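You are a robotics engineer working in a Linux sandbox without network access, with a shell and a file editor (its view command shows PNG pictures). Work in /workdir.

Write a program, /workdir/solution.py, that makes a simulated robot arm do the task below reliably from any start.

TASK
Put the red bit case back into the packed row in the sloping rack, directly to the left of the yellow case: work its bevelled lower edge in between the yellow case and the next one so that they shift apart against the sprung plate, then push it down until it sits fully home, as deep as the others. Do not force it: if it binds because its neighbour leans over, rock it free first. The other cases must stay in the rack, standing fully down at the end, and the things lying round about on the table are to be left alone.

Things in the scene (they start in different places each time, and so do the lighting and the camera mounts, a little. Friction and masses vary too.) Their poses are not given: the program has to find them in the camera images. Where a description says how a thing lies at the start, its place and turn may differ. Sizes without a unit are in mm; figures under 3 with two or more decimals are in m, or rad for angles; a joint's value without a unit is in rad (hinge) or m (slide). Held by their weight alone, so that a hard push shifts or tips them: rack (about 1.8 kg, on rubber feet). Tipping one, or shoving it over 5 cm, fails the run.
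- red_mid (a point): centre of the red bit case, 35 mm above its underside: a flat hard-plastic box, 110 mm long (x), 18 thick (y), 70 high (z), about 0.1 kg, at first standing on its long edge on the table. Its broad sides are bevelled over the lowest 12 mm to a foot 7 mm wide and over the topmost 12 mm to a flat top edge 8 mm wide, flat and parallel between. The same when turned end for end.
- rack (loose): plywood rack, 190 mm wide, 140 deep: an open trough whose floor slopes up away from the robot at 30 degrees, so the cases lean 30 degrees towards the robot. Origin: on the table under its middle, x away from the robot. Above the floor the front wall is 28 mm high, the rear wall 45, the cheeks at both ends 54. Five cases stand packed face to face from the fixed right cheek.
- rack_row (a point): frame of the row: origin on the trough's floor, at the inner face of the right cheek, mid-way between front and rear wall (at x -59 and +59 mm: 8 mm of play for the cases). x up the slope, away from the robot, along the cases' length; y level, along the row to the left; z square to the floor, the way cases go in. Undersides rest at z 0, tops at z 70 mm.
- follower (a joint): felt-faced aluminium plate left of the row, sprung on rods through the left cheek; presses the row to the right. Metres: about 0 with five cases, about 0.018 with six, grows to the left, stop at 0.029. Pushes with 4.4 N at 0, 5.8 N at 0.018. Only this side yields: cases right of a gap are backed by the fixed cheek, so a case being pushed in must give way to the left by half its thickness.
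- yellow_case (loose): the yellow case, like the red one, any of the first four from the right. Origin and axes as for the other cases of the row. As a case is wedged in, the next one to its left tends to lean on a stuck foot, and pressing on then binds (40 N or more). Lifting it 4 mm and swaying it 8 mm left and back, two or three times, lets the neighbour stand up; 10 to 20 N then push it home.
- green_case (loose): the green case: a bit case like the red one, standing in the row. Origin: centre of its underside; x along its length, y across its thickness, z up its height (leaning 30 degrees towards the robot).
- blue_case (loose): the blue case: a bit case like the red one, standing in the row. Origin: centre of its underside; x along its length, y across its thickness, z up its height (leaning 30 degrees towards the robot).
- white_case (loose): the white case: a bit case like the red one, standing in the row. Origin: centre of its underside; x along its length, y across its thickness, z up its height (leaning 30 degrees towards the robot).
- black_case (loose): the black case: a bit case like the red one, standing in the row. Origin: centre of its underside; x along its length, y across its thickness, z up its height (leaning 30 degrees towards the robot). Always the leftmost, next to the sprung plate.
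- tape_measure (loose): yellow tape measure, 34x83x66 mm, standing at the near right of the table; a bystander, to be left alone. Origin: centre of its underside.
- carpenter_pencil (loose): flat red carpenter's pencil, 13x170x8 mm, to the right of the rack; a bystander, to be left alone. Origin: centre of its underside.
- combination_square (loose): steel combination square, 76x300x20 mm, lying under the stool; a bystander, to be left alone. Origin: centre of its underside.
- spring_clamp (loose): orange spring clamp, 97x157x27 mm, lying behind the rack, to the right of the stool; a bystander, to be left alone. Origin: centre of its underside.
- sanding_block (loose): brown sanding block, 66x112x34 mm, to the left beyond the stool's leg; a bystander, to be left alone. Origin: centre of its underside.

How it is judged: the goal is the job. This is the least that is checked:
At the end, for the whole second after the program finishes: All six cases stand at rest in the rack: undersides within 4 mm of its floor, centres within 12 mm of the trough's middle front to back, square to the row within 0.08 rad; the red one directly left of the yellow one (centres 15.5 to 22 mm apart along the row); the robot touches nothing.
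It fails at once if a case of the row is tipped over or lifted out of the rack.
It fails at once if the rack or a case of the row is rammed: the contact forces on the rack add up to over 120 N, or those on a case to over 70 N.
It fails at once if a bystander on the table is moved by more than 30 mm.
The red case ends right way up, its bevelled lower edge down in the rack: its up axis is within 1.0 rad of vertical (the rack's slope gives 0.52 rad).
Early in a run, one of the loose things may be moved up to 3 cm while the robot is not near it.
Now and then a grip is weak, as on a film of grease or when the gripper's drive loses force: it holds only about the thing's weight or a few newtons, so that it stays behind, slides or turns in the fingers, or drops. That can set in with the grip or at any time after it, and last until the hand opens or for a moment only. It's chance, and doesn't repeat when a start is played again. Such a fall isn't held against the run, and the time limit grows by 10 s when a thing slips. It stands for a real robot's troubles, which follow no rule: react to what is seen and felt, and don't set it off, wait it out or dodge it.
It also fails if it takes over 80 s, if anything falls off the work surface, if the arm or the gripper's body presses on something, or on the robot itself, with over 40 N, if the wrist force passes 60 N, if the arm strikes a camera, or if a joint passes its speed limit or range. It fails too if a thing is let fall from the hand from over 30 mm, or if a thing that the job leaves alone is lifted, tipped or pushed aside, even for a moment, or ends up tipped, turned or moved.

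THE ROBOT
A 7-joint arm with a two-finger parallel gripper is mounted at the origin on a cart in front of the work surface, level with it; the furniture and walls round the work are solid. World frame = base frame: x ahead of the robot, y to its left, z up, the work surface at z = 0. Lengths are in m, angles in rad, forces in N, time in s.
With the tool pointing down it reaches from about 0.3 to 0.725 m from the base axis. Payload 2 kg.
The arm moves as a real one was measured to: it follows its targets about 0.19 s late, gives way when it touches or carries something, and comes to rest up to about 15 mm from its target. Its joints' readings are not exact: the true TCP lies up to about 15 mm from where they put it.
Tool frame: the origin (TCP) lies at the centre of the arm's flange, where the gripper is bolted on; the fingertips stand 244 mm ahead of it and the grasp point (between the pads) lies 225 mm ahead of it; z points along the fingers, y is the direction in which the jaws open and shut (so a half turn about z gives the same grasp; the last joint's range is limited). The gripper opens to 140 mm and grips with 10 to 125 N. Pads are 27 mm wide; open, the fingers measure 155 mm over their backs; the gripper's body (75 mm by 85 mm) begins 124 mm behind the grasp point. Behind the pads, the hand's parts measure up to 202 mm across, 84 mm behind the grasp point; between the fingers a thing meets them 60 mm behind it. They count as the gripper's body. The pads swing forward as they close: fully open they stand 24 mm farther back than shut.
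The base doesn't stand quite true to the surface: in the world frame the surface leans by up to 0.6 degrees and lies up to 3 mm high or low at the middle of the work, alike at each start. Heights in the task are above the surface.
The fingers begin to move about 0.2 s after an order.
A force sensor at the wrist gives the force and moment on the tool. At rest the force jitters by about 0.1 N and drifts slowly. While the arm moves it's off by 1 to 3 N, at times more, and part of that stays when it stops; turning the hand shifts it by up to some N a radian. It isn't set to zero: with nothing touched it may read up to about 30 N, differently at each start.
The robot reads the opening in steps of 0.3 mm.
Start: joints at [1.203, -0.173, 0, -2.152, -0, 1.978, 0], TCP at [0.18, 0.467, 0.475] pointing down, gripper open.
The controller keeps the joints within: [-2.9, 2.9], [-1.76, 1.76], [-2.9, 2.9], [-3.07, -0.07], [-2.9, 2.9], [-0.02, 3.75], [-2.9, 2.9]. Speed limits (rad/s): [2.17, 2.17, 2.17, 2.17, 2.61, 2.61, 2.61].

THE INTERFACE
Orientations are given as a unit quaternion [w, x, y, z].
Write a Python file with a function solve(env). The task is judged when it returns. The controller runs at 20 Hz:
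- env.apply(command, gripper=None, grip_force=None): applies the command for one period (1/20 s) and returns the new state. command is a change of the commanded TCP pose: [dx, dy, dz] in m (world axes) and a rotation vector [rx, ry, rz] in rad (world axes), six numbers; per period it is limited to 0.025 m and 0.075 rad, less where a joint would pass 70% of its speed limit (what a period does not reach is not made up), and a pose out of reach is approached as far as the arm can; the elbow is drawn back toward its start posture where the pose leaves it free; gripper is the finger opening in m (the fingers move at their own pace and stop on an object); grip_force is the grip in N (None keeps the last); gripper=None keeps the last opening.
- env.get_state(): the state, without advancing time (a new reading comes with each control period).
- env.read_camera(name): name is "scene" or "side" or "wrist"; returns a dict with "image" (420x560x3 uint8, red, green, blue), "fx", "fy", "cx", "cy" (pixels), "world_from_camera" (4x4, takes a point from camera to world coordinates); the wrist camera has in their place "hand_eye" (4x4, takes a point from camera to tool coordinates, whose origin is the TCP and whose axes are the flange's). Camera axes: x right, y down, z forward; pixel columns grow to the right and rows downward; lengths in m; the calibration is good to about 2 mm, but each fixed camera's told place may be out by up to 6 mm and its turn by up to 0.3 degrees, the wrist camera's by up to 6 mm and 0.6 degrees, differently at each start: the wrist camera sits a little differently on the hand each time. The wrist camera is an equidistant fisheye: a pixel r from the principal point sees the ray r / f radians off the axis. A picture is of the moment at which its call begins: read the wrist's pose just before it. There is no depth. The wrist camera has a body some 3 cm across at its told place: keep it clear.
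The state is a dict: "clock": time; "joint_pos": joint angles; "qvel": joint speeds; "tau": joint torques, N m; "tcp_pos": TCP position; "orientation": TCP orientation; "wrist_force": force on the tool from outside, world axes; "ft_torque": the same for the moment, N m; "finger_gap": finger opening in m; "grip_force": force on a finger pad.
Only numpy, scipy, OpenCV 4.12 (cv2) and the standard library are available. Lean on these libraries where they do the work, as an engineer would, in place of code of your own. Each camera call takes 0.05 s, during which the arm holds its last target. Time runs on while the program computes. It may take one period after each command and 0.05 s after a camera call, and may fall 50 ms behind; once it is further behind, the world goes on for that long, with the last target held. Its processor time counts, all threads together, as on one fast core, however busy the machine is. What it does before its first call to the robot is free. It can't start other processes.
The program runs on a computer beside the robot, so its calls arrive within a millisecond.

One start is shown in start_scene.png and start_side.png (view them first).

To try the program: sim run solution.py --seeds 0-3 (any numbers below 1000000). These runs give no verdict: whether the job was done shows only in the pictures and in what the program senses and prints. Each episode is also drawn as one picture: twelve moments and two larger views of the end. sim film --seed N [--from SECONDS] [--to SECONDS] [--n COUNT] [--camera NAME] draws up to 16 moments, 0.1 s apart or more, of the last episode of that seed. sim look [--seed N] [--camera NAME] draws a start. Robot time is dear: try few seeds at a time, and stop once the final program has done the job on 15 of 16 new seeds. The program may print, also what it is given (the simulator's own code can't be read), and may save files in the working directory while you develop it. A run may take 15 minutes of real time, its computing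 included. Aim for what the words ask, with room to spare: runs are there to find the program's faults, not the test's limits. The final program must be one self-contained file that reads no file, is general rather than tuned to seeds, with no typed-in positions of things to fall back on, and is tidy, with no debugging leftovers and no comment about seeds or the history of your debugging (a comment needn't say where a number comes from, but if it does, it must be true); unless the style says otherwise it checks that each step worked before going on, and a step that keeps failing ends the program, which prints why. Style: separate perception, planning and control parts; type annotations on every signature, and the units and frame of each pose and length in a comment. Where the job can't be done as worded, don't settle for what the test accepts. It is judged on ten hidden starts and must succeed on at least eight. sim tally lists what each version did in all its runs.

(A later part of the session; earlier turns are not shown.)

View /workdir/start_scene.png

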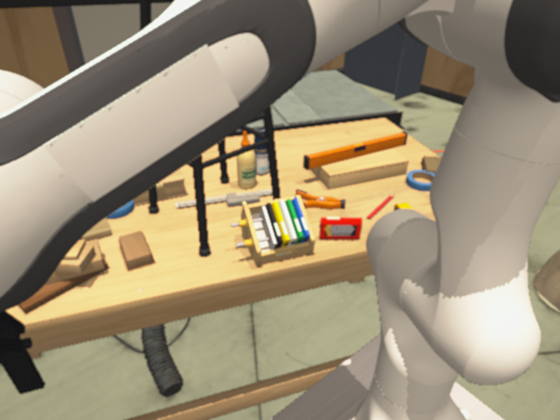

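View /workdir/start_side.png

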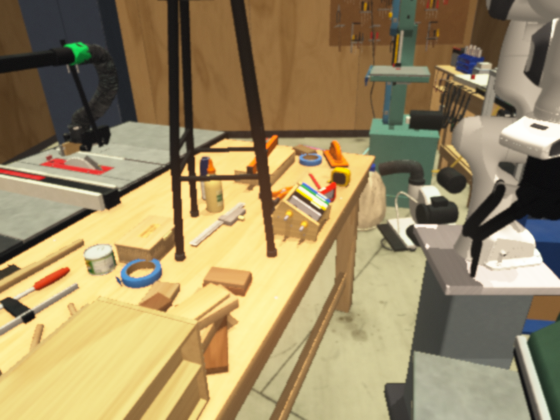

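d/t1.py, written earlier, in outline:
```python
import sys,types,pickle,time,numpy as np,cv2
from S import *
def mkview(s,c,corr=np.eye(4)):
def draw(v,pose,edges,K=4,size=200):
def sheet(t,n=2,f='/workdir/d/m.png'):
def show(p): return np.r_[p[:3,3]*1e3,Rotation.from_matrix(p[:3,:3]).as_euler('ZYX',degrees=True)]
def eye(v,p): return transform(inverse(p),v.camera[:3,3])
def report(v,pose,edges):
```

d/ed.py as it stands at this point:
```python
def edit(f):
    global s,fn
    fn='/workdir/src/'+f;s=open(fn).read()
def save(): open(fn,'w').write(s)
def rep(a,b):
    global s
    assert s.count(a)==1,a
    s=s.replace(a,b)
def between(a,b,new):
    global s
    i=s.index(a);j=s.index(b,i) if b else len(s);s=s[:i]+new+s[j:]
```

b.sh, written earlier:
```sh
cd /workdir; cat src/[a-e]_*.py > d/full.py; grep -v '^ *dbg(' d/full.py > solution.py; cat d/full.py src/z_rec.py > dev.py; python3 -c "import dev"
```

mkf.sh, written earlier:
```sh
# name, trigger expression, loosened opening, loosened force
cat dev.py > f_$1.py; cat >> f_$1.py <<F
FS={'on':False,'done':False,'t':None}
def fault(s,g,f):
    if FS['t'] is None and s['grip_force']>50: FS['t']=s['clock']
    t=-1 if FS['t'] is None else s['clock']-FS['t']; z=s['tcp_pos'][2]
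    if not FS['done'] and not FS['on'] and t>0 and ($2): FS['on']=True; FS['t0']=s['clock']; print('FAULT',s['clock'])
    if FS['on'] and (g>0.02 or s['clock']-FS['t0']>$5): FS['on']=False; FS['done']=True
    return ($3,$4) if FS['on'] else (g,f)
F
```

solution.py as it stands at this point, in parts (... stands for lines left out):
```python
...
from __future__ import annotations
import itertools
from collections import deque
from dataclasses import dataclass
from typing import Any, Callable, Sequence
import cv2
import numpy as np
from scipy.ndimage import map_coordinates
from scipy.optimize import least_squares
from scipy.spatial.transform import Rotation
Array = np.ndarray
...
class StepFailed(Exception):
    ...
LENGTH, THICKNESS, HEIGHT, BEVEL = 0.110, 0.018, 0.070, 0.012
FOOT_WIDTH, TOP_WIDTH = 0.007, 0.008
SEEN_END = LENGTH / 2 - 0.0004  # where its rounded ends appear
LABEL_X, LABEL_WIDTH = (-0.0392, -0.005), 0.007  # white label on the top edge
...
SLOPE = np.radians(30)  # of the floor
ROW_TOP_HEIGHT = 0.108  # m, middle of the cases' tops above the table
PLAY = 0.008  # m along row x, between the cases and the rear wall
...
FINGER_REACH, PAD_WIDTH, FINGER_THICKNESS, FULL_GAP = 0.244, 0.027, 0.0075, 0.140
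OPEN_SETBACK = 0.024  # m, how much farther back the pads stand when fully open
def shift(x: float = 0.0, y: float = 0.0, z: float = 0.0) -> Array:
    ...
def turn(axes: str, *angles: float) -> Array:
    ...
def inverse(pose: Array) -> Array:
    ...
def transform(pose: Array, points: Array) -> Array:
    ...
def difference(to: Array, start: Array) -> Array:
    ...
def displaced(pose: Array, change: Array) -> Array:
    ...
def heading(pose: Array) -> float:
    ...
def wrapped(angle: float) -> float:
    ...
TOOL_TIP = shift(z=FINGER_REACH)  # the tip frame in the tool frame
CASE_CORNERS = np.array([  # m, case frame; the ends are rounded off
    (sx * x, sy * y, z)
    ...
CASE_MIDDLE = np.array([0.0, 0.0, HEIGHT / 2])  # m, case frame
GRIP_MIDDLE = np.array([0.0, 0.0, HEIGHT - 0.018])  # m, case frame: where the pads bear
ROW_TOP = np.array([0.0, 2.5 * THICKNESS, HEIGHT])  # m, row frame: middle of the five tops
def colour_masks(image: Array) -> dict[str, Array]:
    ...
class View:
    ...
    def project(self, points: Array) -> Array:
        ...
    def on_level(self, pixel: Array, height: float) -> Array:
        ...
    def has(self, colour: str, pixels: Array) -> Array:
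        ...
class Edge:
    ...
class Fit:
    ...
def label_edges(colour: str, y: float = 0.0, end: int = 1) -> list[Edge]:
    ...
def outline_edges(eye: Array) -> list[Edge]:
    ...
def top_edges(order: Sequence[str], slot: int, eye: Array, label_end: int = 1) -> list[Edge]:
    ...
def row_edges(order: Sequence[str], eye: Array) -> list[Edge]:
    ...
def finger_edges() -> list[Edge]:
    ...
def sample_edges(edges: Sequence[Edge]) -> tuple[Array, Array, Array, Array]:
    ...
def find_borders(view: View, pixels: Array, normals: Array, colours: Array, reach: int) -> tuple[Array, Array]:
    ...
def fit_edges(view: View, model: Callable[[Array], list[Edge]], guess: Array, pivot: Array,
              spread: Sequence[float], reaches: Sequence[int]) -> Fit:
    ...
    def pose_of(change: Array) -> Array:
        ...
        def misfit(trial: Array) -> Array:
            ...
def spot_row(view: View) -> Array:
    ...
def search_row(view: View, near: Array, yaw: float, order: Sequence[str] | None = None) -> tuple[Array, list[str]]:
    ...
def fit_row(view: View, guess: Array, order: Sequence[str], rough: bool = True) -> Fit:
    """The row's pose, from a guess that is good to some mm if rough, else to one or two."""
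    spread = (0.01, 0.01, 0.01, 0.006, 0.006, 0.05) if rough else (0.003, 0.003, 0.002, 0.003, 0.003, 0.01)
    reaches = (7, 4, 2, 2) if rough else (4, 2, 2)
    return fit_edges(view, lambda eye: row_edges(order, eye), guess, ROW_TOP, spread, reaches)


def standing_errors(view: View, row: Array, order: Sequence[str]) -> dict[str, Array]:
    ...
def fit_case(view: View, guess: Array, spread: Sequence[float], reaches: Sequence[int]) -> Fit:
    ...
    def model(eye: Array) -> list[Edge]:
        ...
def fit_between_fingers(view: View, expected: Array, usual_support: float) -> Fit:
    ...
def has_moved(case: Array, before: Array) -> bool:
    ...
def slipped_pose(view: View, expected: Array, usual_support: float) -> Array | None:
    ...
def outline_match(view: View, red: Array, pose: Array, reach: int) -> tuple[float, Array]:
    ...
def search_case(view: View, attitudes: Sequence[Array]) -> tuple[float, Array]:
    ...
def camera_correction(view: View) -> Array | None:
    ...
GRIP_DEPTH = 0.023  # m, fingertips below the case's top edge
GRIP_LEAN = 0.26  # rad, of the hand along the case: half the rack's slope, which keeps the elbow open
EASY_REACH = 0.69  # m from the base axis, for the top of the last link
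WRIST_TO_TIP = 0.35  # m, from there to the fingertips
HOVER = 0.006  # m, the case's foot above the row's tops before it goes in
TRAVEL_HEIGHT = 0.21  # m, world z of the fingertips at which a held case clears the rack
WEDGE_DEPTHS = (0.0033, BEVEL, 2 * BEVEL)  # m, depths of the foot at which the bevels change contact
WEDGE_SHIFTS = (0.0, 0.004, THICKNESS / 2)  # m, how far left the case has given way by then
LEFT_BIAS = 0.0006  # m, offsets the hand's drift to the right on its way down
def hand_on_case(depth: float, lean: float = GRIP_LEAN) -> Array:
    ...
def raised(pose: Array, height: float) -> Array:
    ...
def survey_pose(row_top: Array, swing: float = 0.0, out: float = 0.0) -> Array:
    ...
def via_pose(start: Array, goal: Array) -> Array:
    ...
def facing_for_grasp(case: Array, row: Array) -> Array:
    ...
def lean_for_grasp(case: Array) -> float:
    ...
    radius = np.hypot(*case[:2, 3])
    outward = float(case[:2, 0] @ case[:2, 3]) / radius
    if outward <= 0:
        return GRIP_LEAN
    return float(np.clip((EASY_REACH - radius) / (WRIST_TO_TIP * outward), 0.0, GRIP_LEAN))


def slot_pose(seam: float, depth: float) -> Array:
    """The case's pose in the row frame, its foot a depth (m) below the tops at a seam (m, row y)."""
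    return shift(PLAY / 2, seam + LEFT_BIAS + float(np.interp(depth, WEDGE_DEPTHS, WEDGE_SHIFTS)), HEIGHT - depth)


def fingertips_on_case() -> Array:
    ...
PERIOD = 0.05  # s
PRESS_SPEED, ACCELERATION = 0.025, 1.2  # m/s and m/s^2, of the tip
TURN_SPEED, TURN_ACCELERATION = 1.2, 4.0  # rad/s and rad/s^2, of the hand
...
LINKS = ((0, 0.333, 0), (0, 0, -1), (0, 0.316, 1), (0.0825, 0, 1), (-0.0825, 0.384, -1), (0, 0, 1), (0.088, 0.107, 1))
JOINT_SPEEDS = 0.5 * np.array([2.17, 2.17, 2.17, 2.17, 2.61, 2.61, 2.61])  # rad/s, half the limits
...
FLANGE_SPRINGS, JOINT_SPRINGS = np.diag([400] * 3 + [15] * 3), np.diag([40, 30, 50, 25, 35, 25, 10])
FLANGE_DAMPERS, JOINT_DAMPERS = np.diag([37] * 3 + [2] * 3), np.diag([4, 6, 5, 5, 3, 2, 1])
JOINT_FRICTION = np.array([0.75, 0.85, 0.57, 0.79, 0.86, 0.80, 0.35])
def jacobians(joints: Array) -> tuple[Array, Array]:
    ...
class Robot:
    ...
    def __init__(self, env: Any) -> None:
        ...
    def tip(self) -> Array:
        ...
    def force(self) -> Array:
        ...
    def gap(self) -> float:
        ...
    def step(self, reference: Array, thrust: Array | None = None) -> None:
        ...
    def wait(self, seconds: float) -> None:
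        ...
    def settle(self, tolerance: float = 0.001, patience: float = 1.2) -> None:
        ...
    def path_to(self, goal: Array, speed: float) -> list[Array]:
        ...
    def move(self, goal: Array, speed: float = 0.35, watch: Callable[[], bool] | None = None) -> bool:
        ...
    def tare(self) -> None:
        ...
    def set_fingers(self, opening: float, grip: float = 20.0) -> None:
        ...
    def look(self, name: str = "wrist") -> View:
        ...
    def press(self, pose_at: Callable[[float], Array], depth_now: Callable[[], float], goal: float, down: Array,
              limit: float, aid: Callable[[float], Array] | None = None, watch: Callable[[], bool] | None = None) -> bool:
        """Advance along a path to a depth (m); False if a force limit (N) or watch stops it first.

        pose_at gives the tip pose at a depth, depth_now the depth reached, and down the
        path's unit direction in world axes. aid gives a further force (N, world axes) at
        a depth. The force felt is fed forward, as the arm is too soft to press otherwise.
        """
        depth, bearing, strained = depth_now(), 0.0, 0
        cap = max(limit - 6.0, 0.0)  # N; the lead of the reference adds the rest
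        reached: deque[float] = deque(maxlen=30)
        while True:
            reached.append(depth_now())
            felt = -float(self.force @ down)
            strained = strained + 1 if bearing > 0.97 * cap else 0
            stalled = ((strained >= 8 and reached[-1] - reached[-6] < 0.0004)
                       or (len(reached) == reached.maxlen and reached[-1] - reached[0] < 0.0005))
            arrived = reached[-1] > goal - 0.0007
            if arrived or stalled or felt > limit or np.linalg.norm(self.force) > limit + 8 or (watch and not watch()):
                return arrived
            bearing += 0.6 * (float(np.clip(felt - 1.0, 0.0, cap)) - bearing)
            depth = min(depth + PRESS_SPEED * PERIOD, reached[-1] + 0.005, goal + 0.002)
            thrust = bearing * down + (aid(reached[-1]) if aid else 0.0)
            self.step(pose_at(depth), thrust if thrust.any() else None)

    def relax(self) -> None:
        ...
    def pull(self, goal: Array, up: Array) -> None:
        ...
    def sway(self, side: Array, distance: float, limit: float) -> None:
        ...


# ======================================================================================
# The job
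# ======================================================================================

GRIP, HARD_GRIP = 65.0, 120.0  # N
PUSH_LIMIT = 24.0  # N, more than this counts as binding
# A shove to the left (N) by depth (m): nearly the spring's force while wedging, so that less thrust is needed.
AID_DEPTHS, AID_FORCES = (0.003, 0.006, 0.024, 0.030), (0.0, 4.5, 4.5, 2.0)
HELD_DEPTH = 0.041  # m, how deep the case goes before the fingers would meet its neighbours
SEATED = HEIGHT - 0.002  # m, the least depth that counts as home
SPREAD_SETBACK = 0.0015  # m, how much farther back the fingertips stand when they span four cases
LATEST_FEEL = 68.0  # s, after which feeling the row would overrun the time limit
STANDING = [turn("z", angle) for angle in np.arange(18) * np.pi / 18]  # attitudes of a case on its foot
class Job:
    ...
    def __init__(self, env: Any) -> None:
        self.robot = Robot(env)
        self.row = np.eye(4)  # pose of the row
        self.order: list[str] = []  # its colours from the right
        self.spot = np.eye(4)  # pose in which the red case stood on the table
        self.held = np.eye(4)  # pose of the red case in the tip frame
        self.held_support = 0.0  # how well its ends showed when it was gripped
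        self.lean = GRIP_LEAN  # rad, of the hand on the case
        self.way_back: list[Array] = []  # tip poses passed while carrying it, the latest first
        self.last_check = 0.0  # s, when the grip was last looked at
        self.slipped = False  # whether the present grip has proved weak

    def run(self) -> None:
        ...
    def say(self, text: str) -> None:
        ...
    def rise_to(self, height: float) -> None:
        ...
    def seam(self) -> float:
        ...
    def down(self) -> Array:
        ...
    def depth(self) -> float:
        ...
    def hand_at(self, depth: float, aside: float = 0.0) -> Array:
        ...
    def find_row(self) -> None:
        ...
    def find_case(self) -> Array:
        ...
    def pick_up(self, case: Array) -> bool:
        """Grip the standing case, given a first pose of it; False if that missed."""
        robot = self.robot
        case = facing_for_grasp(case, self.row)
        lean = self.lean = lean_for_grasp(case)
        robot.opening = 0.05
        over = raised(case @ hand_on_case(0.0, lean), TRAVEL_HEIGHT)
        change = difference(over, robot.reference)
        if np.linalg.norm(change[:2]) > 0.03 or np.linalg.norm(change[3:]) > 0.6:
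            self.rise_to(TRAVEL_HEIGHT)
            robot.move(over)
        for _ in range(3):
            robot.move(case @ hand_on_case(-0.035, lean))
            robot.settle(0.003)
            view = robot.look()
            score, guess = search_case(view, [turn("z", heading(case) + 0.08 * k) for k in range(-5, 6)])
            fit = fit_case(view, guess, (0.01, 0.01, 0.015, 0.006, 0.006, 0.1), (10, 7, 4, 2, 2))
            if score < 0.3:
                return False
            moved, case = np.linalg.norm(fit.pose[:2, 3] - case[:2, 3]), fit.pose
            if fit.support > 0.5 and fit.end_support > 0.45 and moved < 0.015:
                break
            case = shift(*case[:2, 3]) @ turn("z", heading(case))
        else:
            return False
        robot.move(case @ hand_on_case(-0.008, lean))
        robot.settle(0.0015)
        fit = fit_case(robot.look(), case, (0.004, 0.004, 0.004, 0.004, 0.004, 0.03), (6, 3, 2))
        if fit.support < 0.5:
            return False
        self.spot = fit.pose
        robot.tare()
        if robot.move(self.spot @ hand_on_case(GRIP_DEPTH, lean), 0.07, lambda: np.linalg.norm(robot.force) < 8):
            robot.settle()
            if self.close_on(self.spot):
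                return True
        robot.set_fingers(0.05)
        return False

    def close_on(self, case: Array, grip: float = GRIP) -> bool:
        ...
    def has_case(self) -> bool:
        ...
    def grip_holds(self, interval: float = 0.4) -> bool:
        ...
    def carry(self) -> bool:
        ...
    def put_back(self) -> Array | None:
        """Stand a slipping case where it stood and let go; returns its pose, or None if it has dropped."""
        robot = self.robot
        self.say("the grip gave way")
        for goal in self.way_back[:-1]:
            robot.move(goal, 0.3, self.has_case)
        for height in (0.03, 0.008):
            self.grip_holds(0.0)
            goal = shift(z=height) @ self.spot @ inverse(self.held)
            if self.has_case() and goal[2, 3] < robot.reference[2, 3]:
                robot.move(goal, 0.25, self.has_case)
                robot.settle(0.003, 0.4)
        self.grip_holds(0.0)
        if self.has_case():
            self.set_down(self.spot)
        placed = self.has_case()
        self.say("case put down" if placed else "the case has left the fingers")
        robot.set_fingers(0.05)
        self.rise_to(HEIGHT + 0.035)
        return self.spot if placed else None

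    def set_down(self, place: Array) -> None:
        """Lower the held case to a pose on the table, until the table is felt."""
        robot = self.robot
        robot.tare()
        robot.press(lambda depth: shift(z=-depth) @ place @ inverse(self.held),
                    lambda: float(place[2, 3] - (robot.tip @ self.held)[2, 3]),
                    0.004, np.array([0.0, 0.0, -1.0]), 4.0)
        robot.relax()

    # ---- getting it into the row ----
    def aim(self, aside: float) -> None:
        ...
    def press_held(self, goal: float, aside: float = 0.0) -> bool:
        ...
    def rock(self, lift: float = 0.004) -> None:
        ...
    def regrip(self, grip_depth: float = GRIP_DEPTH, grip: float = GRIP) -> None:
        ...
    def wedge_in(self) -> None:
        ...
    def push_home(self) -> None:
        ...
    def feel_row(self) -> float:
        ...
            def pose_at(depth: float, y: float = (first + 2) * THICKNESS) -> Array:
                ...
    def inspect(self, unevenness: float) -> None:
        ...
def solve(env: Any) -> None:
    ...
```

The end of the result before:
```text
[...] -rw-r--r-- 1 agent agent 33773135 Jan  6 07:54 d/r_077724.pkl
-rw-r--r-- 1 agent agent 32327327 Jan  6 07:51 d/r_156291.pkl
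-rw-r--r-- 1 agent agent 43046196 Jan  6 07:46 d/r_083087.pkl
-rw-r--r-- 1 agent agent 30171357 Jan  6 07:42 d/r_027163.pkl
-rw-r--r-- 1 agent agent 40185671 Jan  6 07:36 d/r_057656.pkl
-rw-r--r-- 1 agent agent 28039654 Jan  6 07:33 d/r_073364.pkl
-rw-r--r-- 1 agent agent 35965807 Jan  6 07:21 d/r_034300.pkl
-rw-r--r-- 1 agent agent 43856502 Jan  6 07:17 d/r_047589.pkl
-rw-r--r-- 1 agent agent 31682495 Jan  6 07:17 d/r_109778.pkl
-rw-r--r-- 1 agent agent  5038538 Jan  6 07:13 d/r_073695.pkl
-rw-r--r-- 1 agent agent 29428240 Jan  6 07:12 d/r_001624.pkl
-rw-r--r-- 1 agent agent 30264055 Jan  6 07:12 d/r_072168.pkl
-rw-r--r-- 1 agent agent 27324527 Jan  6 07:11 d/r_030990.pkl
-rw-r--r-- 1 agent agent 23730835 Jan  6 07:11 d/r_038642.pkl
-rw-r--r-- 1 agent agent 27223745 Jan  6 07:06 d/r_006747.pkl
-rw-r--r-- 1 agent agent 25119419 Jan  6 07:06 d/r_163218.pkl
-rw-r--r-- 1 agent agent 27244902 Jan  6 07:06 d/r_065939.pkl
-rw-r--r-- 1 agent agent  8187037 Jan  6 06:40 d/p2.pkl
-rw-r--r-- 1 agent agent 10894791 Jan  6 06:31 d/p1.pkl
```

```bash
cd /workdir/d; cat > t9.py <<'E'
from t1 import *
l,V=load('r_077724.pkl')
W=[v for v in V if v.fisheye]
v=W[1]
near=spot_row(v);g,o=search_row(v,near,float(np.arctan2(near[1],near[0])));f=fit_row(v,g,o);print(o,show(f.pose),f.support)
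row=f.pose
T=[]
for v in W:
    g,_=search_row(v,transform(row,ROW_TOP),heading(row),o)
    a=fit_row(v,row,o);b=fit_row(v,g,o)
    print('%.1f'%v.t,show(a.pose@shift(*ROW_TOP)),'%.2f'%a.support,'|',show(b.pose@shift(*ROW_TOP)),'%.2f'%b.support)
    if 24<v.t<28: T.append(draw(v,a.pose,row_edges(o,eye(v,a.pose)),K=3))
sheet(T[:6],3)
F=np.array([s['wrist_force'] for _,_,s in l]);t=np.array([s['clock'] for _,_,s in l])
for k in range(0,len(l),6):
    if 7<t[k]<24: print('%.1f'%t[k],F[k]-F[0],l[k][2]['finger_gap'])
E
python3 t9.py
```

```text
['blue', 'white', 'green', 'yellow', 'black'] [ 492.86 -206.59   48.54  -27.33  -30.03    0.21] 0.975
0.0 [ 482.21 -150.72  109.29  -27.33  -30.03    0.21] 0.00 | [ 0. 45. 70.  0.  0.  0.] 0.00
3.0 [ 482.18 -150.68  109.39  -27.31  -30.06    0.01] 0.97 | [ 482.17 -150.65  109.46  -27.28  -30.03   -0.19] 0.98
4.6 [ 481.05 -152.15  103.15  -27.54  -30.08    0.32] 0.70 | [ 480.36 -152.54  104.97  -27.12  -30.07   -1.17] 0.70
8.7 [ 477.69 -149.28  103.57  -27.37  -30.36   -0.29] 0.79 | [ 477.89 -149.45  104.12  -27.15  -30.32   -0.86] 0.79
9.7 [ 477.67 -148.57  103.95  -27.25  -30.29   -0.37] 0.72 | [ 477.99 -148.84  104.69  -26.99  -30.21   -1.09] 0.73
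12.3 [ 477.34 -147.68  103.67  -27.82  -30.21    0.02] 0.63 | [ 477.97 -147.99  104.75  -26.9   -30.13   -1.1 ] 0.59
12.7 [ 477.44 -147.81  103.88  -27.81  -30.15    0.02] 0.62 | [ 478.13 -148.12  104.99  -26.88  -30.11   -1.12] 0.60
13.0 [ 477.52 -148.08  104.08  -27.82  -30.16    0.03] 0.65 | [ 478.15 -148.36  105.17  -26.87  -30.07   -1.14] 0.60
13.2 [ 477.58 -148.15  104.    -27.87  -30.18    0.08] 0.64 | [ 477.91 -148.29  104.57  -27.28  -30.16   -0.58] 0.65
13.3 [ 477.81 -148.06  104.14  -27.09  -30.17   -0.48] 0.67 | [ 477.82 -148.27  104.36  -27.46  -30.12   -0.45] 0.64
13.4 [ 477.76 -148.01  104.05  -27.1   -30.14   -0.48] 0.69 | [ 477.76 -148.19  104.22  -27.44  -30.12   -0.47] 0.64
15.7 [ 477.77 -148.63  103.98  -27.1   -30.22   -0.33] 0.70 | [ 477.94 -148.77  104.41  -26.97  -30.23   -0.73] 0.70
16.5 [ 477.78 -147.97  103.99  -27.09  -30.24   -0.43] 0.73 | [ 478.58 -148.63  105.74  -26.5   -30.08   -2.01] 0.70
19.1 [ 477.47 -147.15  103.89  -27.6   -30.18   -0.08] 0.63 | [ 477.84 -147.28  104.46  -27.06  -30.17   -0.7 ] 0.66
19.5 [ 477.56 -147.2   104.05  -27.67  -30.19   -0.05] 0.62 | [ 477.81 -147.23  104.4   -27.15  -30.17   -0.62] 0.65
19.8 [ 477.58 -147.39  104.09  -27.78  -30.16    0.05] 0.65 | [ 478.17 -147.69  105.13  -26.86  -30.12   -1.06] 0.61
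20.3 [ 477.78 -148.06  104.83  -26.95  -30.06   -0.51] 0.71 | [ 478.16 -148.37  105.69  -26.69  -29.98   -1.3 ] 0.68
20.7 [ 477.91 -150.7   104.45  -27.15  -30.34   -0.31] 0.82 | [ 478.08 -150.81  105.07  -27.01  -30.33   -0.92] 0.78
20.9 [ 478.1  -151.26  104.18  -27.24  -30.34   -0.27] 0.81 | [ 478.37 -151.42  105.2   -26.98  -30.26   -1.38] 0.82
21.3 [ 478.01 -151.6   104.2   -27.15  -30.28   -0.3 ] 0.75 | [ 478.05 -151.63  104.37  -27.1   -30.25   -0.5 ] 0.75
21.7 [ 477.64 -151.46  103.68  -27.01  -30.18   -0.46] 0.77 | [ 477.87 -151.59  104.54  -26.85  -30.13   -1.12] 0.77
22.2 [ 478.02 -151.5   104.41  -26.8   -30.19   -0.49] 0.90 | [ 478.12 -151.46  104.79  -26.7   -30.13   -1.14] 0.90
22.6 [ 478.88 -151.33  106.01  -26.72  -30.19   -0.36] 0.93 | [ 478.91 -151.23  105.97  -26.63  -30.15   -1.  ] 0.92
23.1 [ 479.79 -150.56  107.04  -26.7   -30.25   -0.31] 0.91 | [ 479.85 -150.49  106.74  -26.59  -30.22   -0.99] 0.92
23.5 [ 480.74 -149.8   107.91  -26.78  -30.13   -0.22] 0.79 | [ 480.77 -149.79  107.85  -26.75  -30.11   -0.41] 0.80
23.9 [ 481.51 -148.68  108.72  -26.86  -30.08   -0.08] 0.55 | [ 481.44 -148.87  108.61  -26.98  -30.01    1.06] 0.55
24.4 [ 482.2  -148.5   109.1   -27.08  -30.02    0.05] 0.47 | [ 482.19 -148.5   109.13  -27.08  -29.99    0.12] 0.47
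24.7 [ 482.16 -148.03  109.65  -27.19  -30.02    0.1 ] 0.53 | [ 482.26 -147.97  109.5   -27.13  -29.99   -0.64] 0.53
25.5 [ 481.54 -147.08  110.44  -27.14  -30.02    0.1 ] 0.45 | [ 480.98 -147.18  111.4   -27.34  -29.85    2.87] 0.45
25.5 [ 481.5  -147.06  110.5   -27.16  -30.01    0.11] 0.45 | [ 480.93 -147.16  111.5   -27.37  -29.85    2.88] 0.45
26.6 [ 481.49 -147.1   109.17  -27.18  -30.02    0.08] 0.51 | [ 481.52 -147.09  109.12  -27.16  -30.     -0.12] 0.51
26.6 [ 481.47 -147.08  109.24  -27.21  -30.01    0.08] 0.51 | [ 481.67 -146.77  109.14  -27.02  -29.87   -2.51] 0.51
27.7 [ 481.44 -146.92  109.06  -27.1   -30.02    0.03] 0.51 | [ 481.4  -146.95  109.1   -27.12  -29.98    0.36] 0.51
28.4 [ 481.22 -146.74  109.44  -26.98  -30.     -0.03] 0.52 | [ 481.19 -146.78  109.48  -27.    -29.97    0.3 ] 0.52
28.8 [ 481.15 -146.67  109.24  -27.07  -30.02    0.04] 0.49 | [ 481.04 -146.76  109.39  -27.14  -29.97    0.9 ] 0.49
29.2 [ 481.53 -146.4   109.02  -27.17  -30.02    0.05] 0.50 | [ 481.55 -146.38  109.02  -27.15  -30.     -0.15] 0.50
29.7 [ 481.62 -146.24  108.49  -27.09  -30.05    0.02] 0.53 | [ 481.56 -145.98  108.61  -26.92  -29.97   -1.2 ] 0.53
30.1 [ 481.56 -146.07  108.53  -27.09  -30.05    0.02] 0.59 | [ 481.92 -145.89  107.98  -26.88  -29.89   -2.45] 0.60
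30.6 [ 481.05 -145.85  108.65  -27.14  -30.01    0.02] 0.61 | [ 481.54 -145.66  108.01  -26.92  -29.83   -2.96] 0.61
31.0 [ 481.08 -145.7   108.66  -27.1   -30.02    0.03] 0.61 | [ 481.54 -145.58  107.99  -26.95  -29.88   -2.39] 0.61
31.4 [ 481.05 -145.66  108.75  -27.09  -30.01    0.04] 0.61 | [ 481.14 -145.64  108.61  -27.06  -29.98   -0.39] 0.61
31.8 [ 481.15 -145.73  109.02  -27.16  -30.01    0.1 ] 0.60 | [ 481.24 -145.72  108.88  -27.13  -29.98   -0.33] 0.60
35.0 [ 480.25 -145.25  107.79  -27.04  -30.04    0.25] 0.60 | [ 480.74 -145.12  107.01  -26.75  -29.88   -2.37] 0.58
35.5 [ 480.39 -145.53  107.26  -27.    -30.03    0.26] 0.60 | [ 480.47 -145.49  107.16  -26.97  -30.     -0.19] 0.60
35.8 [ 480.3  -145.55  107.08  -27.03  -30.02    0.27] 0.60 | [ 480.77 -145.27  106.52  -26.69  -29.82   -2.91] 0.59
48.7 [ 479.95 -146.11  108.16  -27.01  -30.09   -0.06] 0.70 | [ 479.92 -146.14  108.17  -27.03  -30.06    0.25] 0.70
7.2 [ 0.81 -0.9   0.87] 0.049928
7.5 [ 2.   -1.17  0.49] 0.049928
7.8 [ 1.63 -1.51  1.38] 0.049928
8.1 [ 1.39 -1.2   0.32] 0.049928
8.4 [ 1.62 -2.98 -0.72] 0.049928
8.8 [ 1.59 -1.2   0.08] 0.049928
9.1 [ 1.98 -0.67  0.69] 0.049928
9.4 [ 1.11 -2.05  0.57] 0.049928
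9.7 [ 1.55 -2.31  0.33] 0.049928
10.0 [ 1.58 -2.15  0.5 ] 0.049928
10.3 [ 0.21 -3.05  0.51] 0.049928
10.6 [ 0.7  -2.88  0.43] 0.049928
10.9 [-2.34 -2.56  3.12] 0.049928
11.2 [-2.52 -2.53  3.68] 0.049928
11.5 [-3.01 -2.76  3.88] 0.049928
11.8 [-3.48 -2.79  4.06] 0.049928
12.1 [-15.77   1.77  34.32] 0.015799999999999998
12.5 [ 2.03 -1.43  2.43] 0.013904
12.8 [ 1.48 -2.39 -1.  ] 0.018012
13.5 [ 1.44 -1.98  0.02] 0.018012
13.8 [ 1.03 -2.06  0.03] 0.018012
14.1 [ 1.37 -2.26 -0.2 ] 0.018012
14.4 [ 0.45 -4.14  0.28] 0.049296
14.7 [ 0.46 -3.92 -0.24] 0.049928
15.0 [ 0.41 -5.71 -3.73] 0.049928
15.3 [ 1.49 -1.93  0.93] 0.049928
15.6 [ 1.43 -1.76 -0.19] 0.049928
16.0 [ 1.69 -1.98  1.39] 0.049928
16.3 [ 2.79 -3.02  0.97] 0.049928
16.6 [ 0.88 -2.48  0.34] 0.049928
16.9 [ 0.97 -1.85  0.78] 0.049928
17.2 [ 1.53 -1.68  0.92] 0.049928
17.5 [-1.66 -2.29  5.17] 0.049928
17.8 [-2.15 -3.14  4.6 ] 0.049928
18.1 [-2.08 -3.4   5.19] 0.049928
18.4 [-2.44 -3.4   5.1 ] 0.049928
18.7 [-2.76 -3.66  5.43] 0.049928
19.0 [ 1.4  -1.38  4.83] 0.013904
19.4 [ 1.35 -0.99  3.77] 0.013904
19.7 [ 1.97 -2.08 -0.75] 0.013904
20.1 [ 1.96 -1.53 -1.74] 0.013904
20.4 [ 2.19 -1.4  -0.5 ] 0.013904
20.7 [ 3.01 -0.76  0.48] 0.013904
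21.2 [ 1.06 -1.99 -0.35] 0.013904
21.7 [ 1.26 -2.47 -0.37] 0.013904
22.1 [ 1.5  -2.26 -1.07] 0.013904
22.4 [1.86 0.07 0.51] 0.013904
22.8 [ 3.23 -0.12 -2.12] 0.013904
23.1 [ 4.77  0.53 -1.17] 0.013904
23.4 [ 1.33 -1.7  -0.84] 0.013904
23.8 [ 2.79 -2.28 -0.27] 0.013904
```

```bash
cd /workdir/d; cat > t10.py <<'E'
from t1 import *
import glob
for f in sorted(glob.glob('r_*.pkl')):
    l,p=pickle.load(open(f,'rb'))
    F=np.array([s['wrist_force'] for _,_,s in l]);g=np.array([s['grip_force'] for _,_,s in l]);t=np.array([s['clock'] for _,_,s in l])
    if not (g>30).any(): continue
    k=np.argmax(g>30)
    print(f,'%.1f'%t[k],'pre',F[k-14]-F[k-38],'close',np.linalg.norm(F[k-4:k+8]-F[k-14],axis=1).round(0))
l,V=load('r_077724.pkl')
T=[cv2.resize(v.image[60:360,130:430,::-1],(600,600)) for v in V if 9<v.t<12.5 or 19<v.t<19.2]
sheet(T,3)
E
python3 t10.py; cd ..; sim film --seed 18 --from 10 --to 12.4 --n 9 --camera side
```

View /workdir/d/m.png

```text
r_001624.pkl 10.3 pre [-1.15  0.45 -2.26] close [ 1.  1.  1.  1. 14.  2.  0.  1.  4.  2.  2.  2.]
r_006747.pkl 10.3 pre [-0.69 -0.08 -0.18] close [ 1.  1.  0.  1. 13.  2.  1.  2.  1.  1.  1.  1.]
r_027163.pkl 11.2 pre [ 0.07 -0.65  0.26] close [ 0.  1.  0.  1. 13.  1.  1.  1.  1.  1.  1.  1.]
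r_030990.pkl 11.3 pre [-0.07 -0.65 -0.17] close [ 1.  1.  1.  0. 17.  1.  2.  2.  1.  1.  2.  2.]
r_034300.pkl 10.2 pre [ 0.   -0.59  0.41] close [ 0.  1.  1.  0. 11.  2.  1.  1.  2.  1.  1.  1.]
r_038642.pkl 9.8 pre [-0.16 -0.56 -1.06] close [ 1.  1.  1.  1. 15.  2.  1.  6.  4.  1.  2.  1.]
r_047589.pkl 11.3 pre [-0.19  0.38  0.41] close [ 1.  0.  0.  0. 11.  1.  1.  2.  2.  2.  1.  1.]
r_057656.pkl 12.1 pre [ 1.01 -0.59  1.59] close [ 1.  1.  0.  1. 13.  1.  1.  1.  0.  1.  1.  1.]
r_065939.pkl 11.5 pre [-0.12  0.24 -0.81] close [ 0.  0.  0.  0. 12.  1.  1.  2.  2.  0.  1.  0.]
r_072168.pkl 11.8 pre [ 0.53  0.1  -0.46] close [ 1.  1.  1.  1. 15.  1.  1.  4.  2.  1.  1.  1.]
r_073364.pkl 11.7 pre [ 0.05 -0.29  1.46] close [ 1.  1.  1.  1. 13.  1.  4.  1.  1.  1.  0.  1.]
r_077724.pkl 12.1 pre [-4.61  0.52  2.32] close [ 1.  0.  5.  5. 33.  6.  6.  5.  5.  5.  5.  5.]
r_083087.pkl 10.5 pre [ 0.1  -0.42  0.66] close [ 0.  0.  0.  1. 14.  1.  2.  2.  2.  1.  1.  1.]
r_109778.pkl 10.8 pre [-0.07  0.7   0.27] close [ 1.  0.  1.  1. 12.  2.  2.  2.  1.  2.  1.  1.]
r_156291.pkl 11.5 pre [-1.2  -0.18 -0.21] close [ 0.  0.  1.  0. 15.  1.  0.  1.  1.  1.  1.  1.]
r_163218.pkl 10.7 pre [-0.38 -0.34  0.1 ] close [ 1.  1.  1.  0. 12.  1.  2.  2.  3.  1.  1.  1.]
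picture: /workdir/pics/part_1_18.png
```

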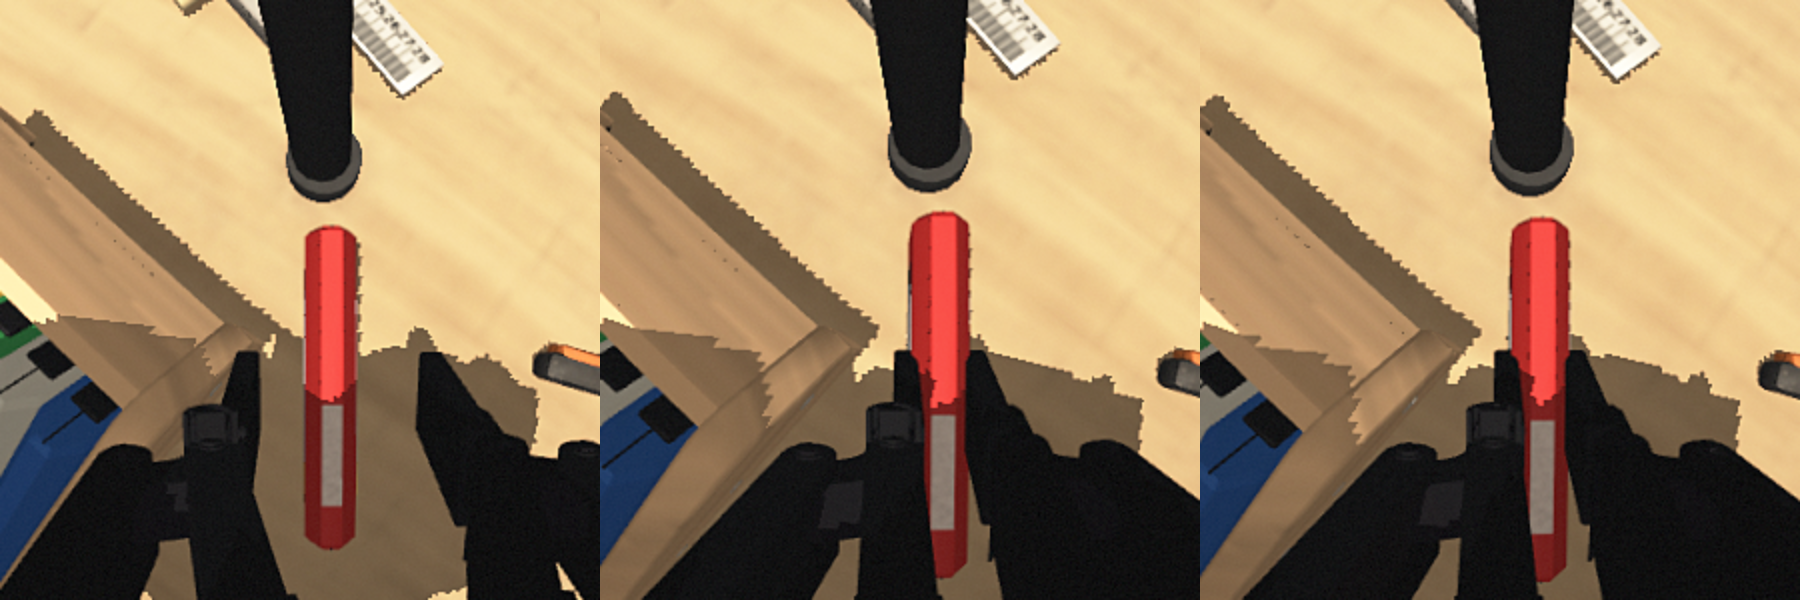

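```bash
cd /workdir/d; cat > t11.py <<'E'
from t1 import *
import glob
for f in sorted(glob.glob('r_*.pkl')):
    l,V=load(f)
    g=np.array([s['grip_force'] for _,_,s in l]);t=np.array([s['clock'] for _,_,s in l])
    if not (g>30).any(): continue
    k=np.argmax(g>30)
    v=[v for v in V if v.fisheye][1]
    near=spot_row(v);gg,o=search_row(v,near,float(np.arctan2(near[1],near[0])));row=fit_row(v,gg,o).pose
    w=min(V,key=lambda v:abs(v.t-t[k]))
    P=np.array([(x,-0.012,0.054) for x in (-0.066,0.004,0.074)])
    print(f,show(w.tip),(transform(inverse(w.tip)@row,P)*1e3).round(0).tolist())
    if '077724' in f:
        w=[v for v in V if v.t<t[k]-1][-1];im=w.image[...,::-1].copy()
        for p in w.project(transform(row,np.linspace(P[0],P[2],15))): cv2.circle(im,tuple(int(a) for a in p),1,(255,0,255),-1)
        cv2.imwrite('m.png',cv2.resize(im,None,fx=2,fy=2))
E
python3 t11.py
```

View /workdir/d/m.png

```text
r_001624.pkl [ 434.93 -433.38   52.18  -30.53   14.72  179.83] [[-138.0, -210.0, 24.0], [-90.0, -226.0, -25.0], [-43.0, -242.0, -74.0]]
r_006747.pkl [ 434.42 -392.57   52.16  -54.78   14.83  179.76] [[-117.0, -36.0, 19.0], [-74.0, -64.0, -28.0], [-31.0, -92.0, -76.0]]
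r_027163.pkl [ 603.95 -413.28   52.61  -50.64   -0.21  179.86] [[-265.0, 11.0, -12.0], [-213.0, -20.0, -47.0], [-160.0, -51.0, -82.0]]
r_030990.pkl [ 427.74 -428.47   51.74 -138.81   14.7  -179.17] [[-77.0, 126.0, 6.0], [-111.0, 71.0, -20.0], [-145.0, 16.0, -47.0]]
r_034300.pkl [ 357.19 -450.66   51.56  -97.29   14.76 -179.9 ] [[-255.0, -40.0, 57.0], [-247.0, -98.0, 19.0], [-239.0, -156.0, -20.0]]
r_038642.pkl [ 415.39 -362.97   52.41   11.68   14.84  179.65] [[29.0, -126.0, -18.0], [67.0, -90.0, -64.0], [105.0, -54.0, -111.0]]
r_047589.pkl [ 520.33 -429.11   50.94 -102.87   14.55  179.91] [[-143.0, 156.0, 25.0], [-139.0, 97.0, -12.0], [-134.0, 38.0, -50.0]]
r_057656.pkl [ 565.41 -374.73   50.8   -59.1    14.63  179.66] [[-253.0, 27.0, 54.0], [-213.0, -6.0, 7.0], [-173.0, -40.0, -39.0]]
r_065939.pkl [ 411.48 -460.43   50.98 -145.13   14.85 -179.72] [[-117.0, 176.0, 17.0], [-161.0, 127.0, -7.0], [-205.0, 79.0, -31.0]]
r_072168.pkl [ 452.97 -451.34   51.79 -166.65   14.81 -179.2 ] [[-10.0, 212.0, -12.0], [-67.0, 177.0, -33.0], [-124.0, 141.0, -53.0]]
r_073364.pkl [ 492.34 -346.51   52.77 -172.65   14.9  -179.24] [[38.0, 121.0, -23.0], [-25.0, 98.0, -42.0], [-89.0, 74.0, -62.0]]
r_077724.pkl [ 536.09 -275.7    52.3  -165.67   15.07 -178.98] [[90.0, 124.0, -37.0], [37.0, 83.0, -58.0], [-16.0, 43.0, -79.0]]
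r_083087.pkl [ 577.36 -381.77   50.8   -87.53   -0.55  179.84] [[-162.0, 148.0, -14.0], [-147.0, 89.0, -49.0], [-131.0, 31.0, -84.0]]
r_109778.pkl [ 453.29 -405.46   50.5  -104.94   14.59 -179.45] [[-191.0, 104.0, 34.0], [-186.0, 45.0, -3.0], [-182.0, -15.0, -40.0]]
r_156291.pkl [ 494.48 -337.41   52.19 -173.25   14.88 -179.44] [[59.0, 133.0, -27.0], [-3.0, 106.0, -47.0], [-64.0, 79.0, -66.0]]
r_163218.pkl [ 417.56 -412.27   51.92  -93.49   14.67  179.91] [[-171.0, 21.0, 33.0], [-156.0, -35.0, -7.0], [-142.0, -90.0, -47.0]]
```

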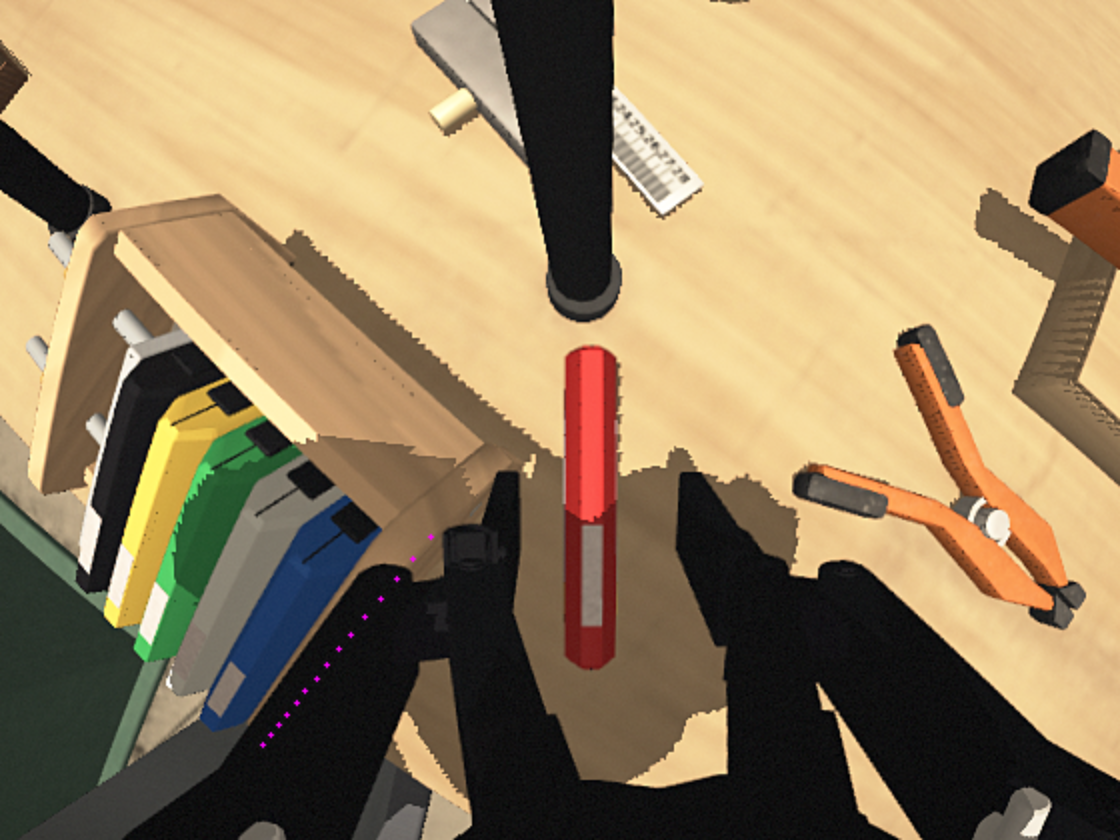

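```bash
cd /workdir/d; grep -n "dbg" ../src/e_task.py | head -30; python3 - <<'E'
from ed import *
edit('b_per.py')
rep("(0.01, 0.01, 0.01, 0.006, 0.006, 0.05) if rough else (0.003, 0.003, 0.002, 0.003, 0.003, 0.01)","(0.01, 0.01, 0.01, 0.0005, 0.002, 0.05) if rough else (0.003, 0.003, 0.002, 0.0003, 0.001, 0.01)")
rep('''good to some mm if rough, else to one or two."""''','''good to some mm if rough, else to one or two.

    The guess's tilt is all but kept: the table sets it better than a picture can.
    """''')
save()
edit('c_plan.py')
rep('''def slot_pose(''','''def dodge_along(case: Array, row: Array) -> float:
    """How far (m, case x) to move the grip along the case at a pose so that the hand clears the rack."""
    return -float(np.copysign(0.02, transform(inverse(case) @ row, ROW_TOP)[0]))


def slot_pose(''')
save()
edit('d_ctl.py')
rep('''              limit: float, aid: Callable[[float], Array] | None = None, watch: Callable[[], bool] | None = None) -> bool:''','''              limit: float, aid: Callable[[float], Array] | None = None,
              watch: Callable[[], bool] | None = None) -> bool:''')
save()
edit('e_task.py')
rep('''        robot.tare()
        if robot.move(self.spot @ hand_on_case(GRIP_DEPTH, lean), 0.07, lambda: np.linalg.norm(robot.force) < 8):
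            robot.settle()
            if self.close_on(self.spot):
                return True
        robot.set_fingers(0.05)
        return False
''','''        robot.opening = PASSING_GAP
        along = shift(x=dodge_along(self.spot, self.row) if self.crowded else 0.0)
        if self.crowded:
            robot.move(self.spot @ along @ hand_on_case(-0.008, lean), 0.1)
            robot.settle(0.0015)
        robot.tare()
        goal = self.spot @ along @ hand_on_case(GRIP_DEPTH, lean)
        if robot.move(goal, 0.07, lambda: np.linalg.norm(robot.force) < 8):
            robot.settle()
            if self.close_on(self.spot):
                return True
        else:
            self.say("the hand met something on its way down")
            self.crowded = True
        robot.set_fingers(PASSING_GAP)
        return False
''')
rep('''        robot.set_fingers(0.05)
        self.rise_to(HEIGHT''','''        robot.set_fingers(PASSING_GAP)
        self.rise_to(HEIGHT''')
rep('''        self.way_back: list''','''        self.crowded = False  # whether something has been in the way of a grip on its middle
        self.way_back: list''')
rep('''PUSH_LIMIT = 24.0''','''PASSING_GAP = 0.034  # m, opening that slides over the case yet keeps the linkage narrow beside the rack
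PUSH_LIMIT = 24.0''')
save()
E
cd ..; sh b.sh; awk 'length>120' solution.py; cd d; python3 t9.py | sed -n '2,3p;26,46p'; cat ../mkf.sh; diff ../f_g.py ../dev.py | head -80
```

```text
99:            dbg('row', fit, fix)
117:            dbg('case %.2f' % score, fit)
129:        dbg('lean %.2f' % lean)
142:            dbg('case %.2f' % score, fit)
154:        dbg('case', fit)
174:        dbg('close %.4f %.0f' % (robot.gap, robot.state['grip_force']), fit, inverse(self.held))
194:            dbg('held %.4f %.0f' % (robot.gap, robot.state['grip_force']), inverse(self.held), quiet=not weak)
215:        dbg('row', fit, guess)
262:            dbg('aim', fit, inverse(fit.pose) @ robot.tip @ self.held)
279:        dbg('press %s depth %.1f force %s' % (arrived, self.depth() * 1e3, self.robot.force @ self.row[:3, :3]))
295:        dbg('regrip', fit, inverse(self.row) @ fit.pose)
351:            dbg('push depth %.1f force %s' % (depth * 1e3, robot.force @ self.row[:3, :3]), inverse(self.row) @ robot.tip @ self.held)
384:            dbg('feel %.1f %s' % (depths[-1] * 1e3, robot.force @ self.row[:3, :3]))
400:        dbg('final', fit)
401:        dbg(' '.join('%s %s' % (k, np.round(e * 1e3, 1)) for k, e in errors.items()))
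0.0 [ 482.23 -150.76  109.18  -27.35  -30.      0.44] 0.00 | [ 0. 45. 70.  0.  0.  0.] 0.00
3.0 [ 482.23 -150.76  109.19  -27.36  -30.      0.44] 0.97 | [ 482.19 -150.68  109.38  -27.3   -30.     -0.03] 0.98
23.5 [ 480.72 -149.85  108.01  -26.84  -30.01    0.18] 0.79 | [ 480.78 -149.81  107.83  -26.77  -30.01   -0.29] 0.79
23.9 [ 481.51 -148.75  108.63  -26.9   -30.01    0.21] 0.55 | [ 481.42 -148.9   108.64  -27.02  -29.98    1.26] 0.55
24.4 [ 482.17 -148.53  109.14  -27.11  -30.      0.32] 0.47 | [ 482.2  -148.52  109.1   -27.07  -30.      0.15] 0.47
24.7 [ 482.12 -148.06  109.71  -27.21  -30.      0.37] 0.53 | [ 482.13 -148.04  109.7   -27.19  -30.      0.21] 0.53
25.5 [ 481.49 -147.09  110.51  -27.16  -30.      0.34] 0.45 | [ 480.91 -147.19  111.51  -27.37  -29.85    3.15] 0.45
25.5 [ 481.45 -147.07  110.58  -27.17  -30.      0.35] 0.45 | [ 480.86 -147.16  111.61  -27.4   -29.85    3.17] 0.45
26.6 [ 481.46 -147.14  109.2   -27.2   -30.      0.36] 0.51 | [ 481.52 -147.09  109.12  -27.17  -30.     -0.09] 0.51
26.6 [ 481.5  -147.16  109.17  -27.26  -30.      0.39] 0.51 | [ 481.68 -146.73  109.17  -26.99  -29.88   -2.76] 0.51
27.7 [ 481.41 -146.95  109.09  -27.12  -30.      0.32] 0.51 | [ 481.39 -146.97  109.11  -27.13  -30.      0.46] 0.51
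28.4 [ 481.19 -146.78  109.47  -27.01  -30.      0.27] 0.52 | [ 481.18 -146.8   109.48  -27.01  -29.99    0.4 ] 0.52
28.8 [ 481.12 -146.71  109.28  -27.1   -30.      0.32] 0.49 | [ 481.02 -146.77  109.41  -27.15  -29.98    1.04] 0.49
29.2 [ 481.49 -146.44  109.07  -27.19  -30.      0.36] 0.50 | [ 481.54 -146.38  109.03  -27.16  -30.     -0.1 ] 0.50
29.7 [ 481.24 -146.04  109.1   -27.09  -30.      0.31] 0.53 | [ 481.58 -145.96  108.59  -26.91  -29.97   -1.36] 0.53
30.1 [ 481.51 -146.08  108.61  -27.11  -30.      0.32] 0.59 | [ 482.   -145.89  107.84  -26.84  -29.88   -2.83] 0.60
30.6 [ 480.99 -145.87  108.74  -27.18  -30.      0.35] 0.61 | [ 481.58 -145.61  107.98  -26.88  -29.82   -3.38] 0.61
31.0 [ 481.02 -145.71  108.75  -27.12  -30.      0.32] 0.61 | [ 481.59 -145.54  107.95  -26.9   -29.88   -2.8 ] 0.61
31.4 [ 480.99 -145.67  108.84  -27.12  -30.      0.32] 0.61 | [ 481.15 -145.64  108.6   -27.06  -30.     -0.43] 0.61
31.8 [ 481.09 -145.74  109.1   -27.18  -30.      0.35] 0.60 | [ 481.25 -145.71  108.87  -27.12  -29.99   -0.4 ] 0.60
35.0 [ 480.25 -145.26  107.79  -27.04  -30.      0.29] 0.60 | [ 480.84 -145.11  106.83  -26.67  -29.87   -2.91] 0.58
35.5 [ 480.4  -145.53  107.25  -27.01  -30.      0.27] 0.60 | [ 480.52 -145.47  107.08  -26.94  -30.     -0.49] 0.60
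35.8 [ 480.31 -145.55  107.08  -27.03  -30.      0.28] 0.60 | [ 480.38 -145.52  106.97  -26.99  -30.     -0.18] 0.60
# name, trigger expression, loosened opening, loosened force
cat dev.py > f_$1.py; cat >> f_$1.py <<F
FS={'on':False,'done':False,'t':None}
def fault(s,g,f):
    if FS['t'] is None and s['grip_force']>50: FS['t']=s['clock']
    t=-1 if FS['t'] is None else s['clock']-FS['t']; z=s['tcp_pos'][2]
    if not FS['done'] and not FS['on'] and t>0 and ($2): FS['on']=True; FS['t0']=s['clock']; print('FAULT',s['clock'])
    if FS['on'] and (g>0.02 or s['clock']-FS['t0']>$5): FS['on']=False; FS['done']=True
    return ($3,$4) if FS['on'] else (g,f)
F
356,357c356,360
<     """The row's pose, from a guess that is good to some mm if rough, else to one or two."""
<     spread = (0.01, 0.01, 0.01, 0.006, 0.006, 0.05) if rough else (0.003, 0.003, 0.002, 0.003, 0.003, 0.01)
---
>     """The row's pose, from a guess that is good to some mm if rough, else to one or two.
> 
>     The guess's tilt is all but kept: the table sets it better than a picture can.
>     """
>     spread = (0.01, 0.01, 0.01, 0.0005, 0.002, 0.05) if rough else (0.003, 0.003, 0.002, 0.0003, 0.001, 0.01)
516a520,524
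> def dodge_along(case: Array, row: Array) -> float:
>     """How far (m, case x) to move the grip along the case at a pose so that the hand clears the rack."""
>     return -float(np.copysign(0.02, transform(inverse(case) @ row, ROW_TOP)[0]))
> 
> 
688c696,697
<               limit: float, aid: Callable[[float], Array] | None = None, watch: Callable[[], bool] | None = None) -> bool:
---
>               limit: float, aid: Callable[[float], Array] | None = None,
>               watch: Callable[[], bool] | None = None) -> bool:
746a756
> PASSING_GAP = 0.034  # m, opening that slides over the case yet keeps the linkage narrow beside the rack
767a778
>         self.crowded = False  # whether something has been in the way of a grip on its middle
897a909,913
>         robot.opening = PASSING_GAP
>         along = shift(x=dodge_along(self.spot, self.row) if self.crowded else 0.0)
>         if self.crowded:
>             robot.move(self.spot @ along @ hand_on_case(-0.008, lean), 0.1)
>             robot.settle(0.0015)
899c915,916
<         if robot.move(self.spot @ hand_on_case(GRIP_DEPTH, lean), 0.07, lambda: np.linalg.norm(robot.force) < 8):
---
>         goal = self.spot @ along @ hand_on_case(GRIP_DEPTH, lean)
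>         if robot.move(goal, 0.07, lambda: np.linalg.norm(robot.force) < 8):
903c920,923
<         robot.set_fingers(0.05)
---
>         else:
>             self.say("the hand met something on its way down")
>             self.crowded = True
>         robot.set_fingers(PASSING_GAP)
982c1002
<         robot.set_fingers(0.05)
---
>         robot.set_fingers(PASSING_GAP)
1180,1191d1199
< FS={'t':None,'on':False,'done':False}
< def fault(s,g,f):
<     if FS['t'] is None and s['grip_force']>50: FS['t']=s['clock']
<     t=-1 if FS['t'] is None else s['clock']-FS['t']
<     if not FS['done'] and not FS['on'] and t>=0 and (t>5 and s['tcp_pos'][2]<0.40): FS['on']=True; print('FAULT',s['clock'])
<     if FS['on'] and g>0.02: FS['on']=False; FS['done']=True
<     return (0.0178,10) if FS['on'] else (g,f)
< _h=Job.grip_holds
< def gh(self,*a):
<     if FS['on']: self.robot.state=dict(self.robot.state,grip_force=66.0)
<     return _h(self,*a)
< Job.grip_holds=gh
```

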